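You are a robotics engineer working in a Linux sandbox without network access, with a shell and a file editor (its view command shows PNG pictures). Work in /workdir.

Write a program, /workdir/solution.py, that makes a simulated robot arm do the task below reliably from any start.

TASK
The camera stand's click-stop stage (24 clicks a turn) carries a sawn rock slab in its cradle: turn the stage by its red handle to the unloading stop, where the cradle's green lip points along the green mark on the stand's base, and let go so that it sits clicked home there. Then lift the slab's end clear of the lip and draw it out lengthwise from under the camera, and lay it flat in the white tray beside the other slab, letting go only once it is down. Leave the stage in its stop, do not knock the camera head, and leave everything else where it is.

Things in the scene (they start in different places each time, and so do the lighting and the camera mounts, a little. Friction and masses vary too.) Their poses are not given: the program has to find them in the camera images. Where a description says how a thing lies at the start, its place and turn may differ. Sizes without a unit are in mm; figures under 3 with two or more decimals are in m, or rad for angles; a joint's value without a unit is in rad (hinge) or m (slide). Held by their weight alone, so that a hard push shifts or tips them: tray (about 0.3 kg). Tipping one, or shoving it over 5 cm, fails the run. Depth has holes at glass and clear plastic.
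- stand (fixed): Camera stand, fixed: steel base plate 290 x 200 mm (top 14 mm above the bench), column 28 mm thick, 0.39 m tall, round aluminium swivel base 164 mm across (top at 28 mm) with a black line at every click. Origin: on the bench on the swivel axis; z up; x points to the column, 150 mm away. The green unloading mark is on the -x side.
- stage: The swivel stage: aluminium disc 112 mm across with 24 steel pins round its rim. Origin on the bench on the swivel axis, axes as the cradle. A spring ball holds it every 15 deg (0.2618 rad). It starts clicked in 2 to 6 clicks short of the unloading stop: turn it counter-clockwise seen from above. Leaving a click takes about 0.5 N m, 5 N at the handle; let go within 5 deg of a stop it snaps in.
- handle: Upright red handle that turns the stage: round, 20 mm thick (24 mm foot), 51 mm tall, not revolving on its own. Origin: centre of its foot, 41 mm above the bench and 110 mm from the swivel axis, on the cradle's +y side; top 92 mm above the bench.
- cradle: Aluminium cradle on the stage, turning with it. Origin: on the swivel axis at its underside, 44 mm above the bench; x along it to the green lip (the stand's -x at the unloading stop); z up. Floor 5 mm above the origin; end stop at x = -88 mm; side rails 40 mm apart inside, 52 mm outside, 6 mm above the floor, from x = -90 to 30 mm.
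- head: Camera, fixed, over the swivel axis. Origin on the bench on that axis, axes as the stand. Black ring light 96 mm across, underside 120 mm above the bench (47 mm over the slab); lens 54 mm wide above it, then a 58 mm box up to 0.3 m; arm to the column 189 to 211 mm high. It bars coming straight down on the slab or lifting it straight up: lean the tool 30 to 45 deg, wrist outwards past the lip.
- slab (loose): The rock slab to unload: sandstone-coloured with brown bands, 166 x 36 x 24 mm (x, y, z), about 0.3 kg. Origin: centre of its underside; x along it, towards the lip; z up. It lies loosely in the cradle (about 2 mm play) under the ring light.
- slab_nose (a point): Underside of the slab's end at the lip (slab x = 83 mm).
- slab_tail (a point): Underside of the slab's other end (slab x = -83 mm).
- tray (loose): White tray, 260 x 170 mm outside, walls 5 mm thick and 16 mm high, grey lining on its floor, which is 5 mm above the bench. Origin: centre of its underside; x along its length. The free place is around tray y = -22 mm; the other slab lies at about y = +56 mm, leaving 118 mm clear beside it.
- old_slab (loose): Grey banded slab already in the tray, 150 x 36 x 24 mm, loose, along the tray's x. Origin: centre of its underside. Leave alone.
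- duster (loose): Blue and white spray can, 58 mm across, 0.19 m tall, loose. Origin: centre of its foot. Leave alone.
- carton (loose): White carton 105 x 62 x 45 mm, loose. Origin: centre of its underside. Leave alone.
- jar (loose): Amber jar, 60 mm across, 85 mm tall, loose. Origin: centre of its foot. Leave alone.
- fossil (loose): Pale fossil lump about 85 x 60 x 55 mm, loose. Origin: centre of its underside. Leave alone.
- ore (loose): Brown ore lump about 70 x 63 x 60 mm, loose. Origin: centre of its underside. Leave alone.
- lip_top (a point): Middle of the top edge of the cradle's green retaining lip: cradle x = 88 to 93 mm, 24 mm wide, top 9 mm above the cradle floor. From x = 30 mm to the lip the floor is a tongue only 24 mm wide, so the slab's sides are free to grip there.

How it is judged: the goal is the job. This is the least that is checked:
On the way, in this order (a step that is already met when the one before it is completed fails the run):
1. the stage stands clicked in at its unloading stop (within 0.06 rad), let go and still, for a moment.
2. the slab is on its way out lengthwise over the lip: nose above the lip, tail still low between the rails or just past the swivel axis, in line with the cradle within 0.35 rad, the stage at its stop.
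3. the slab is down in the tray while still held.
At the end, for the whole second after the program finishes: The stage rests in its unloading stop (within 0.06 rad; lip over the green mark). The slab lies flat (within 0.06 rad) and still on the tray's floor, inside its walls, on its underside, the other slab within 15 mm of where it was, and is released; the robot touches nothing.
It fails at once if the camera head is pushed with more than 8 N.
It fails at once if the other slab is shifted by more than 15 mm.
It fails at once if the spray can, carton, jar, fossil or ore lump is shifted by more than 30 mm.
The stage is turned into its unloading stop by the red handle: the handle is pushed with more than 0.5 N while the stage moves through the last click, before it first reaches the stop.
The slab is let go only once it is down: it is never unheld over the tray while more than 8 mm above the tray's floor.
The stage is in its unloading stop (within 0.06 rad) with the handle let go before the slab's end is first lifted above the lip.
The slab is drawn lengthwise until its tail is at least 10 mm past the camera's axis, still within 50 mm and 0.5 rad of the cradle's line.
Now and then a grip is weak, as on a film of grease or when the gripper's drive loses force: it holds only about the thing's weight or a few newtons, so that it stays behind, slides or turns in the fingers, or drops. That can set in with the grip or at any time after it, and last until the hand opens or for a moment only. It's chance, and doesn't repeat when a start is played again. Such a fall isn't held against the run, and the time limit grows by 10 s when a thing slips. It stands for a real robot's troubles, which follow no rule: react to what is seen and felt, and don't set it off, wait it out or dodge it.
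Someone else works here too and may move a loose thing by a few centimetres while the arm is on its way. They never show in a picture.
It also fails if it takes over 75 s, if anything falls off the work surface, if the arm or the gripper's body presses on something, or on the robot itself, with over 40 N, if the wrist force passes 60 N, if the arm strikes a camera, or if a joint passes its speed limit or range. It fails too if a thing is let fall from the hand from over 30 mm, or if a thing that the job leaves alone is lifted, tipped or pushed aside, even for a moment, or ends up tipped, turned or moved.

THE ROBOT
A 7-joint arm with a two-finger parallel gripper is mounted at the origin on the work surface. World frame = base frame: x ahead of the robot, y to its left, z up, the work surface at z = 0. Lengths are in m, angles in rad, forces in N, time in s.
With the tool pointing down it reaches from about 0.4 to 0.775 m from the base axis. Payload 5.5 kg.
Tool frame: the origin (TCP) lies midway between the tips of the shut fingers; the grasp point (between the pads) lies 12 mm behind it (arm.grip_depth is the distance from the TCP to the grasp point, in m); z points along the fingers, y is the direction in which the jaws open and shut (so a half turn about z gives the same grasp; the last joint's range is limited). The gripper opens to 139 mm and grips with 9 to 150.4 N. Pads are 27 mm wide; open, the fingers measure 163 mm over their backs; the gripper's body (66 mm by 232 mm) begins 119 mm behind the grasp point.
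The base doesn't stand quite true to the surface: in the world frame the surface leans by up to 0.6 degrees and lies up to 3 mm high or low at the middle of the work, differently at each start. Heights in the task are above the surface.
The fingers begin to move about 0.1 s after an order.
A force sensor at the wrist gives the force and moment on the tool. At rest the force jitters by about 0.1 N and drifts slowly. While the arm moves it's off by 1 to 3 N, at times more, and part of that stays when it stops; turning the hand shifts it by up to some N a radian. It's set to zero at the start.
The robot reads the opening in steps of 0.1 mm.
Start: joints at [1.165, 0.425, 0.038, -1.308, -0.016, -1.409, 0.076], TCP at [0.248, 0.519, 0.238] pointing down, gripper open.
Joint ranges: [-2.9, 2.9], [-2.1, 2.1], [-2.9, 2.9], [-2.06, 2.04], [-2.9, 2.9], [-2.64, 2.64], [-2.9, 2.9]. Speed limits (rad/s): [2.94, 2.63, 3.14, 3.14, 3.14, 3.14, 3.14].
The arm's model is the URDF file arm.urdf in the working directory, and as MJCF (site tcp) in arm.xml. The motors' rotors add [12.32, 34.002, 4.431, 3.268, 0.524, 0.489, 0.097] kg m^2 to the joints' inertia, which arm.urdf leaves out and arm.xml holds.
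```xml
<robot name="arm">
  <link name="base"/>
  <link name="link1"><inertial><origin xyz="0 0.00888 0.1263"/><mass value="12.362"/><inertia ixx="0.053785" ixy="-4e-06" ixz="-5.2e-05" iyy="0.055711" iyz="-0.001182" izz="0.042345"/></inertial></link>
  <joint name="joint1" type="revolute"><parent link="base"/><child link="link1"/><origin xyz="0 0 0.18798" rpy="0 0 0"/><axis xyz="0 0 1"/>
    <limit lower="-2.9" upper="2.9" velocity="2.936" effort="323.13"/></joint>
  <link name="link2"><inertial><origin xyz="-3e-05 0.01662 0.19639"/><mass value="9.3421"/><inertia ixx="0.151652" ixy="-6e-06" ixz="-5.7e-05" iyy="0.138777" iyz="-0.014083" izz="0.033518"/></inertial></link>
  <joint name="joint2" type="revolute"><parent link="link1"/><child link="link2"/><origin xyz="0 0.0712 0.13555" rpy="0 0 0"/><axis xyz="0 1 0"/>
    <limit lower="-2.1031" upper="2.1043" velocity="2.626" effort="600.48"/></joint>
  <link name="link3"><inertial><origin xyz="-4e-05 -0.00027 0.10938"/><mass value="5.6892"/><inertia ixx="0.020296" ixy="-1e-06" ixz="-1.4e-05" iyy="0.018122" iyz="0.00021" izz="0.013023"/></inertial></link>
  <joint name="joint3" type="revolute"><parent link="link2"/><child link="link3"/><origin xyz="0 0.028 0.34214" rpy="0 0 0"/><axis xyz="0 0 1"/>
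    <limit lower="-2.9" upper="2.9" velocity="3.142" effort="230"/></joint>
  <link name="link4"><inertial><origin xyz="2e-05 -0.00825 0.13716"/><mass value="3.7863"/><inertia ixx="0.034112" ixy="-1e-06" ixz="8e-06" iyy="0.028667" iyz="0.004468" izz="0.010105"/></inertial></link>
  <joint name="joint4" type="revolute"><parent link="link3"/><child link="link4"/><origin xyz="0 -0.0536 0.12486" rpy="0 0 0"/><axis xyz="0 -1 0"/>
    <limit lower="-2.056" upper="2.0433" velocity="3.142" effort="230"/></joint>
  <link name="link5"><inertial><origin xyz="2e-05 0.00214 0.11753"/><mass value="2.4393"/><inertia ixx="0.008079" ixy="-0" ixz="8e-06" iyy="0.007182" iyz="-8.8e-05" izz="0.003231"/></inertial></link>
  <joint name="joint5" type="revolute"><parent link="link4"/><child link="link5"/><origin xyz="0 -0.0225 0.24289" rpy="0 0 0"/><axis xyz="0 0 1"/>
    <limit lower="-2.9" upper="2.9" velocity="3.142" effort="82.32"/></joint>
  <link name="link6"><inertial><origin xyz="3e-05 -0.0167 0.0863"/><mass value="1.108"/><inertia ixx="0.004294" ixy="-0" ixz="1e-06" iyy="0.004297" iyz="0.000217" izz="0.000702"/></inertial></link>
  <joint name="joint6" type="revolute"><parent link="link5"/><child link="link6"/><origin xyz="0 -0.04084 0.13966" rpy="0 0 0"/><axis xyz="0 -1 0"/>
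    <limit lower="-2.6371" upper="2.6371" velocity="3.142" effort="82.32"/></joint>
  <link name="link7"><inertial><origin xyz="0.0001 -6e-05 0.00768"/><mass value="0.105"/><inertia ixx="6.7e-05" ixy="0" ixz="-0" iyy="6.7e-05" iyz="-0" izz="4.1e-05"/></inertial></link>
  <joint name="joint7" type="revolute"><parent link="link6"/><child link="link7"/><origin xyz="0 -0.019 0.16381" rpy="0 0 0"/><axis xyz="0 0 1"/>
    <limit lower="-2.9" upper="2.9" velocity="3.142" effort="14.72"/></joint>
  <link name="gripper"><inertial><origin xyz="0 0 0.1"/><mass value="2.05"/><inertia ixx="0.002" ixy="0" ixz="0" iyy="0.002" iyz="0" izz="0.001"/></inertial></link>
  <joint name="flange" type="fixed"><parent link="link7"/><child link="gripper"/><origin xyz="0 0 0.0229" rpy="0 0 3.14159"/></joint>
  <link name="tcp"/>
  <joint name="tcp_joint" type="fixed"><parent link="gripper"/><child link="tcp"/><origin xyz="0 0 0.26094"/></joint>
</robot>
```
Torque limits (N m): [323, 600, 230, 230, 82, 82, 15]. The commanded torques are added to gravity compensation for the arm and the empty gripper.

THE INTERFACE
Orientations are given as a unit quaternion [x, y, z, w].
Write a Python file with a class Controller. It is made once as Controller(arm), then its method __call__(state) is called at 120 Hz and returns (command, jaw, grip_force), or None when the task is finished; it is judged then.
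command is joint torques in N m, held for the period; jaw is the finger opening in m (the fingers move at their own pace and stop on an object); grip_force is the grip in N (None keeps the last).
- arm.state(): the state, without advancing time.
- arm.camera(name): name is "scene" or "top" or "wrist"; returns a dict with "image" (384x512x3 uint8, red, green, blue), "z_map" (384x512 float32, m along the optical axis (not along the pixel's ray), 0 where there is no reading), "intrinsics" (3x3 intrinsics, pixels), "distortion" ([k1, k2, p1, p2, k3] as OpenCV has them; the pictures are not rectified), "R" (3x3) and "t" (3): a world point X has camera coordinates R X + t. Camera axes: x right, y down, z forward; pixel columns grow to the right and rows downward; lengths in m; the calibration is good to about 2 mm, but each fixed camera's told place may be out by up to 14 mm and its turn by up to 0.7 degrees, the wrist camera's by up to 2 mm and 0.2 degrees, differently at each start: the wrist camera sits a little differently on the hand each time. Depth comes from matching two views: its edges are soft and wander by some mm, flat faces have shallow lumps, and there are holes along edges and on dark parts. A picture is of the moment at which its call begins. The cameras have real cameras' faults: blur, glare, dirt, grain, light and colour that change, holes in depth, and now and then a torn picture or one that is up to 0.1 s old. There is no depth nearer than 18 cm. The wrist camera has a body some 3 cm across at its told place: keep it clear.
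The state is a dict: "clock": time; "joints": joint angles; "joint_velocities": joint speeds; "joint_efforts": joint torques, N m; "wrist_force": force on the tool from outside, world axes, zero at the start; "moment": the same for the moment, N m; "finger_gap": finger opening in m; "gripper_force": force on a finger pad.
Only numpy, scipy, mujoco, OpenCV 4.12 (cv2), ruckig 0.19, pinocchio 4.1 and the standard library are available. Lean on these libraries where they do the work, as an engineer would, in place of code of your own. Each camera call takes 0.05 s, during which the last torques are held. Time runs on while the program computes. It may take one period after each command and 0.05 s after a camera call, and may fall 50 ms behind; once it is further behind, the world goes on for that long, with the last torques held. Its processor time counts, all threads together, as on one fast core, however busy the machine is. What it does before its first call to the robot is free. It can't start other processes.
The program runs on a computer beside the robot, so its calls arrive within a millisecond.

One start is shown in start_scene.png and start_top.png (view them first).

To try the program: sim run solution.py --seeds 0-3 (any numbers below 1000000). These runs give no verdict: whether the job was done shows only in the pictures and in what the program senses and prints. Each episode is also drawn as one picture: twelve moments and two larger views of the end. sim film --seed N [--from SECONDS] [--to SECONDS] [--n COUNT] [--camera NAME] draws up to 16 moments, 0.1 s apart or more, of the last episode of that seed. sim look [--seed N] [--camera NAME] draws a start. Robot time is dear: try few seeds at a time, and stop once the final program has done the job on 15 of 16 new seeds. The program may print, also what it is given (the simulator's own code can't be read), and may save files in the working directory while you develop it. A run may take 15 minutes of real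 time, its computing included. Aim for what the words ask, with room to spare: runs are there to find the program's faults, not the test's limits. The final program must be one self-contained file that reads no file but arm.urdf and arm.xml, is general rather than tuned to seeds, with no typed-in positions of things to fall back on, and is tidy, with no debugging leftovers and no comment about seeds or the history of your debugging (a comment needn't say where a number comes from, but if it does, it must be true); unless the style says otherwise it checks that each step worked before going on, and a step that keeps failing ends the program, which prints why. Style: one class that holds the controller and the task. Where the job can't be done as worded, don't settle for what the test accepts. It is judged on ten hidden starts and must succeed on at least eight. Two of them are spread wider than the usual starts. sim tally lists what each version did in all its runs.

```bash
cd /workdir; ls -la; cat arm.xml; sim --help; nproc
```

View /workdir/start_scene.png

View /workdir/start_top.png

```text
total 492
drwxr-xr-x  3 agent agent   4096 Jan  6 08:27 .
drwxr-xr-x 23 root  root    4096 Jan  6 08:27 ..
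-rw-r--r--  1 agent agent   3478 Jan  1  1970 arm.urdf
-rw-r--r--  1 agent agent   2420 Jan  1  1970 arm.xml
drwxr-xr-x  2 agent agent   4096 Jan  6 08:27 pics
-rw-r--r--  1 agent agent 289636 Jan  1  1970 start_scene.png
-rw-r--r--  1 agent agent 192281 Jan  1  1970 start_top.png
<mujoco model="arm">
  <compiler angle="radian" eulerseq="XYZ"/>
  <worldbody>
    <body name="link1" pos="0 0 0.18798" euler="0 0 0">
      <joint name="joint1" axis="0 0 1" range="-2.9 2.9" armature="12.3"/>
      <inertial pos="0 0.00888 0.1263" mass="12.362" fullinertia="0.053785 0.055711 0.042345 -4e-06 -5.2e-05 -0.001182"/>
      <body name="link2" pos="0 0.0712 0.13555" euler="0 0 0">
        <joint name="joint2" axis="0 1 0" range="-2.1031 2.1043" armature="34"/>
        <inertial pos="-3e-05 0.01662 0.19639" mass="9.3421" fullinertia="0.151652 0.138777 0.033518 -6e-06 -5.7e-05 -0.014083"/>
        <body name="link3" pos="0 0.028 0.34214" euler="0 0 0">
          <joint name="joint3" axis="0 0 1" range="-2.9 2.9" armature="4.43"/>
          <inertial pos="-4e-05 -0.00027 0.10938" mass="5.6892" fullinertia="0.020296 0.018122 0.013023 -1e-06 -1.4e-05 0.00021"/>
          <body name="link4" pos="0 -0.0536 0.12486" euler="0 0 0">
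            <joint name="joint4" axis="0 -1 0" range="-2.056 2.0433" armature="3.27"/>
            <inertial pos="2e-05 -0.00825 0.13716" mass="3.7863" fullinertia="0.034112 0.028667 0.010105 -1e-06 8e-06 0.004468"/>
            <body name="link5" pos="0 -0.0225 0.24289" euler="0 0 0">
              <joint name="joint5" axis="0 0 1" range="-2.9 2.9" armature="0.524"/>
              <inertial pos="2e-05 0.00214 0.11753" mass="2.4393" fullinertia="0.008079 0.007182 0.003231 -0 8e-06 -8.8e-05"/>
              <body name="link6" pos="0 -0.04084 0.13966" euler="0 0 0">
                <joint name="joint6" axis="0 -1 0" range="-2.6371 2.6371" armature="0.489"/>
                <inertial pos="3e-05 -0.0167 0.0863" mass="1.108" fullinertia="0.004294 0.004297 0.000702 -0 1e-06 0.000217"/>
                <body name="link7" pos="0 -0.019 0.16381" euler="0 0 0">
                  <joint name="joint7" axis="0 0 1" range="-2.9 2.9" armature="0.0973"/>
                  <inertial pos="0.0001 -6e-05 0.00768" mass="0.105" fullinertia="6.7e-05 6.7e-05 4.1e-05 0 -0 -0"/>
                  <body name="gripper" pos="0 0 0.0229" euler="0 0 3.14159">
                    <inertial pos="0 0 0.100" mass="2.05" diaginertia="0.002 0.002 0.001"/>
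                    <site name="tcp" pos="0 0 0.26094"/>
                  </body>
                </body>
              </body>
            </body>
          </body>
        </body>
      </body>
    </body>
  </worldbody>
</mujoco>usage: sim [-h] {run,look,film,tally} ...

positional arguments:
  {run,look,film,tally}

options:
  -h, --help            show this help message and exit
4
```

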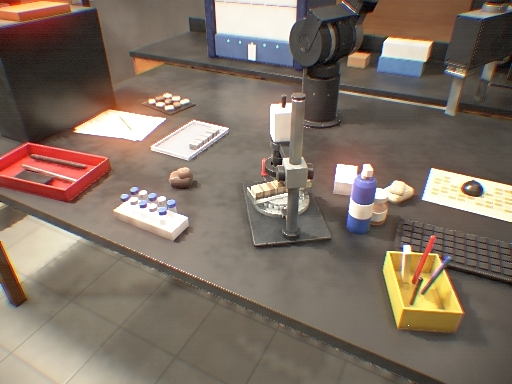

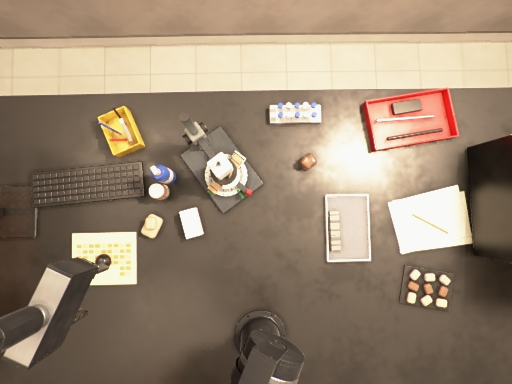

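```bash
cd /workdir; for c in run look film tally; do sim $c --help; done; ls pics; python -c "import matplotlib; print('mpl')"; python --version; sim tally
```

```bash
cd /workdir; for s in 1 2 3 4 5 6; do sim look --seed $s --camera top; done; sim look --seed 1 --camera wrist; ls pics
```

```text
usage: sim run [-h] [--seeds SEEDS] [--film] program

positional arguments:
  program

options:
  -h, --help     show this help message and exit
  --seeds SEEDS
  --film
usage: sim look [-h] [--seed SEED] [--camera CAMERA]

options:
  -h, --help       show this help message and exit
  --seed SEED
  --camera CAMERA
usage: sim film [-h] [--seed SEED] [--from START] [--to STOP] [--n N]
                [--camera CAMERA]

options:
  -h, --help       show this help message and exit
  --seed SEED
  --from START
  --to STOP
  --n N
  --camera CAMERA
usage: sim tally [-h] [program]

positional arguments:
  program

options:
  -h, --help  show this help message and exit
Python 3.13.15
no runs yet
Traceback (most recent call last):
  File "<string>", line 1, in <module>
    import matplotlib; print('mpl')
    ^^^^^^^^^^^^^^^^^
ModuleNotFoundError: No module named 'matplotlib'
```

```text
picture: /workdir/pics/look_1.png
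picture: /workdir/pics/look_2.png
picture: /workdir/pics/look_3.png
picture: /workdir/pics/look_4.png
picture: /workdir/pics/look_5.png
picture: /workdir/pics/look_6.png
picture: /workdir/pics/look_7.png
look_1.png
look_2.png
look_3.png
look_4.png
look_5.png
look_6.png
look_7.png
```

```bash
cd /workdir; python -c "
import cv2,numpy as np
im=[cv2.imread(f'pics/look_{i}.png') for i in range(1,8)]
print([i.shape for i in im])
im=[cv2.resize(i,(512,384)) for i in im]
im+= [im[0]*0]*2
cv2.imwrite('m.png',np.vstack([np.hstack(im[i*3:i*3+3]) for i in range(3)]))"
```

View /workdir/m.png

```text
[(384, 512, 3), (384, 512, 3), (384, 512, 3), (384, 512, 3), (384, 512, 3), (384, 512, 3), (384, 512, 3)]
```

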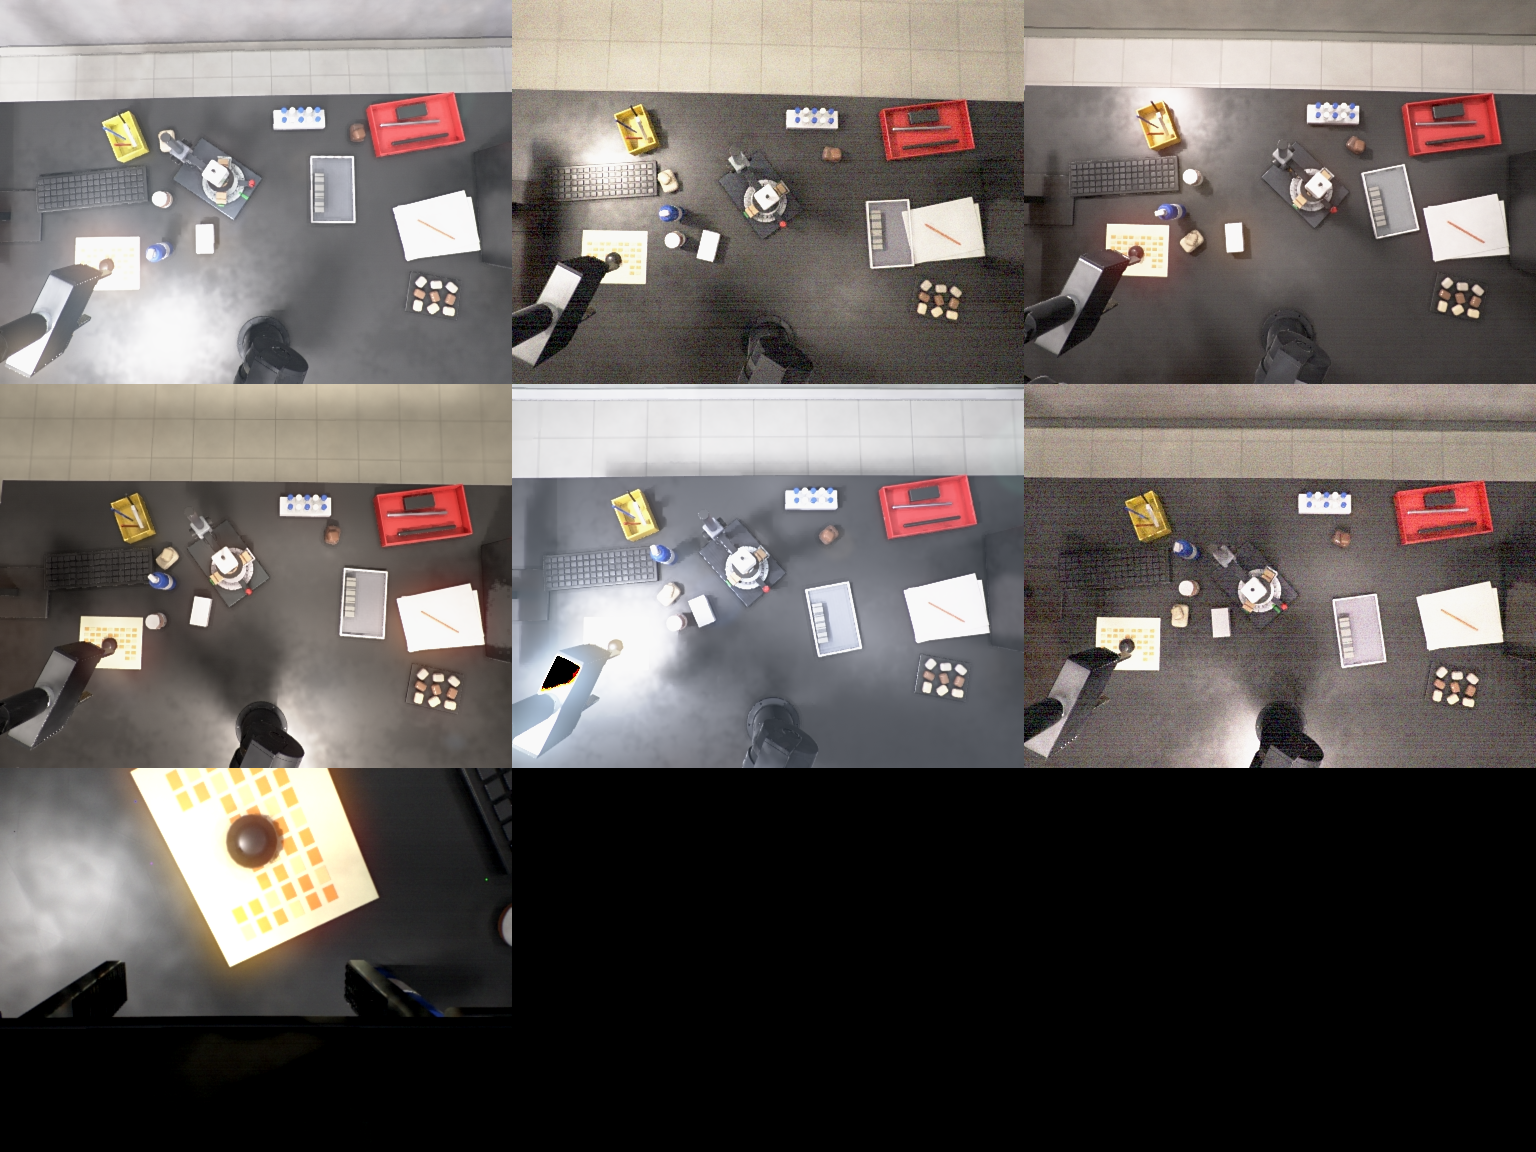

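```bash
cd /workdir; mkdir -p dev data; cat > dev/grab.py <<'E'
import numpy as np, pickle, time, glob
class Controller:
    def __init__(s,arm):
        s.arm=arm; print([a for a in dir(arm) if not a.startswith('_')], arm.grip_depth)
    def __call__(s,st):
        d={n:s.arm.camera(n) for n in('top','scene','wrist')}
        d['st']=st
        print(st)
        for n in('top','scene','wrist'):
            c=d[n]; print(n,c['intrinsics'],c['distortion'],c['R'],-c['R'].T@c['t'],c.keys())
        pickle.dump(d,open('/workdir/data/g%d.pkl'%len(glob.glob('/workdir/data/g*')),'wb'))
        return None
E
sim run dev/grab.py --seeds 1-2
```

```text
seed 1: ran (1.45 s)
  peaks (forces smoothed over 0.04 s; joint_speed as a share of its limit): {'wrist_N': 0.05, 'joint_speed': 0.0}
  printed:
    ['MotionError', 'camera', 'grip_depth', 'state'] 0.0115
    {'clock': 0.0, 'joints': array([ 1.16460599,  0.42539488,  0.03767308, -1.30898101, -0.01553357,
           -1.40880174,  0.07639903]), 'joint_velocities': array([-5.57710394e-04, -2.97630221e-05,  6.98592854e-04,  5.39487825e-04,
            3.87899324e-04,  5.07559852e-04,  2.83921606e-04]), 'joint_efforts': array([-5.87115838e-01, -6.14499034e+01, -3.19314349e+00,  2.59082079e+01,
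           -1.84099572e+00,  4.30674193e-02,  6.23775426e-02]), 'wrist_force': array([0., 0., 0.]), 'moment': array([ 0.00464233, -0.01062143,  0.00314246]), 'gripper_force': 0.0, 'finger_gap': 0.138648}
    top [[313.136   0.    255.148]
     [  0.    312.776 190.724]
     [  0.      0.      1.   ]] [-0.05472  0.0615   0.0004   0.00075 -0.02051] [[-0.01992429 -0.99977792 -0.00686536]
     [-0.99722348  0.02036525 -0.07162807]
     [ 0.07175198  0.00541916 -0.99740778]] [0.48151884 0.02951716 1.2207471 ] dict_keys(['image', 'z_map', 'intrinsics', 'distortion', 'R', 't'])
    scene [[394.952   0.    253.036]
     [  0.    394.952 173.66 ]
     [  0.      0.      1.   ]] [0. 0. 0. 0. 0.] [[-0.45694615  0.88939355  0.01339178]
     [ 0.45718658  0.24775135 -0.85416608]
     [-0.76300763 -0.38418536 -0.51982782]] [1.46274154 0.48611104 0.65445473] dict_keys(['image', 'z_map', 'intrinsics', 'distortion', 'R', 't'])
    wrist [[388.    0.  248.3]
     [  0.  388.  175.1]
     [  0.    0.    1. ]] [ 0.16 -0.22  0.    0.    0.  ] [[ 0.90232947 -0.43104587 -0.00099427]
     [-0.42150302 -0.88283094  0.20723112]
     [-0.09020389 -0.18657166 -0.97829151]] [0.28546412 0.58357781 0.47759121] dict_keys(['image', 'z_map', 'intrinsics', 'distortion', 'R', 't'])
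seed 2: ran (1.45 s)
  peaks (forces smoothed over 0.04 s; joint_speed as a share of its limit): {'wrist_N': 0.07, 'joint_speed': 0.0}
  printed:
    ['MotionError', 'camera', 'grip_depth', 'state'] 0.0115
    {'clock': 0.0, 'joints': array([ 1.16460305,  0.42540146,  0.03767032, -1.30897579, -0.01554144,
           -1.40879438,  0.07640058]), 'joint_velocities': array([ 3.99801522e-04,  2.28803442e-04,  3.87389577e-04, -4.93876335e-04,
            3.07796398e-04,  1.76527314e-04,  8.44823954e-05]), 'joint_efforts': array([-3.26029499e-02, -6.22459857e+01, -3.18760724e+00,  2.57047048e+01,
           -1.83342101e+00, -5.24515717e-02, -1.10895693e-02]), 'wrist_force': array([0., 0., 0.]), 'moment': array([ 0.00116915,  0.00609955, -0.00332204]), 'gripper_force': 0.0, 'finger_gap': 0.138648}
    top [[313.136   0.    255.148]
     [  0.    312.776 190.724]
     [  0.      0.      1.   ]] [-0.05472  0.0615   0.0004   0.00075 -0.02051] [[ 0.01326004 -0.99977029  0.0168384 ]
     [-0.99666313 -0.01457149 -0.08031365]
     [ 0.08054056 -0.01571725 -0.99662741]] [0.4876825  0.03341592 1.23374252] dict_keys(['image', 'z_map', 'intrinsics', 'distortion', 'R', 't'])
    scene [[394.952   0.    253.036]
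     [  0.    394.952 173.66 ]
     [  0.      0.      1.   ]] [0. 0. 0. 0. 0.] [[-0.47797374  0.87831754 -0.00997062]
     [ 0.47457479  0.24867489 -0.84435749]
     [-0.73913455 -0.40831251 -0.53568742]] [1.46657254 0.51265536 0.69051098] dict_keys(['image', 'z_map', 'intrinsics', 'distortion', 'R', 't'])
    wrist [[388.    0.  248.3]
     [  0.  388.  175.1]
     [  0.    0.    1. ]] [ 0.16 -0.22  0.    0.    0.  ] [[ 0.90232582 -0.43105353 -0.00098743]
     [-0.42151206 -0.88282733  0.2072281 ]
     [-0.09019814 -0.18657105 -0.97829216]] [0.28546565 0.58357613 0.47759101] dict_keys(['image', 'z_map', 'intrinsics', 'distortion', 'R', 't'])
2 run
```

```bash
cd /workdir; cat > dev/a.py <<'E'
import pickle,numpy as np,cv2,mujoco
np.set_printoptions(precision=4,suppress=True)
m=mujoco.MjModel.from_xml_path('arm.xml');D=mujoco.MjData(m)
rows=[]
for k in (0,1):
    d=pickle.load(open(f'data/g{k}.pkl','rb'))
    D.qpos[:]=d['st']['joints'];mujoco.mj_forward(m,D)
    R=D.site_xmat[0].reshape(3,3);p=D.site_xpos[0]
    c=d['wrist'];print(p,R,'\ncam in tool',R.T@(-c['R'].T@c['t']-p),R.T@c['R'].T, D.qfrc_bias)
    r=[]
    for n in('top','scene','wrist'):
        c=d[n];v,u=np.mgrid[:384,:512]
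        xy=cv2.undistortPoints(np.stack([u,v],-1).reshape(-1,1,2).astype('f8'),c['intrinsics'],np.array(c['distortion'])).reshape(384,512,2)
        z=c['z_map'];P=np.dstack([xy*z[...,None],z]);W=(P-c['t'])@c['R']
        h=cv2.applyColorMap(np.clip((W[...,2]+.03)/.2*255,0,255).astype('u1'),cv2.COLORMAP_TURBO);h[z==0]=0
        r.append(h)
    rows.append(np.hstack(r))
cv2.imwrite('m.png',np.vstack(rows))
E
python dev/a.py
```

View /workdir/m.png

```text
[0.2477 0.5185 0.2379] [[ 0.4311  0.9023 -0.0007]
 [ 0.9023 -0.4311 -0.0011]
 [-0.0013 -0.0001 -1.    ]] 
cam in tool [ 0.0747  0.006  -0.2398] [[ 0.0001 -0.9786 -0.206 ]
 [ 1.      0.0003 -0.0008]
 [ 0.0009 -0.206   0.9786]] [  0.     -61.6476  -3.0775  25.6113  -1.8134  -0.0093   0.    ]
[0.2477 0.5185 0.2379] [[ 0.4311  0.9023 -0.0007]
 [ 0.9023 -0.4311 -0.0011]
 [-0.0013 -0.0001 -1.    ]] 
cam in tool [ 0.0747  0.006  -0.2398] [[ 0.0001 -0.9786 -0.2059]
 [ 1.      0.0003 -0.0008]
 [ 0.0009 -0.2059  0.9786]] [  0.     -61.6471  -3.0774  25.6112  -1.8134  -0.0094   0.    ]
```

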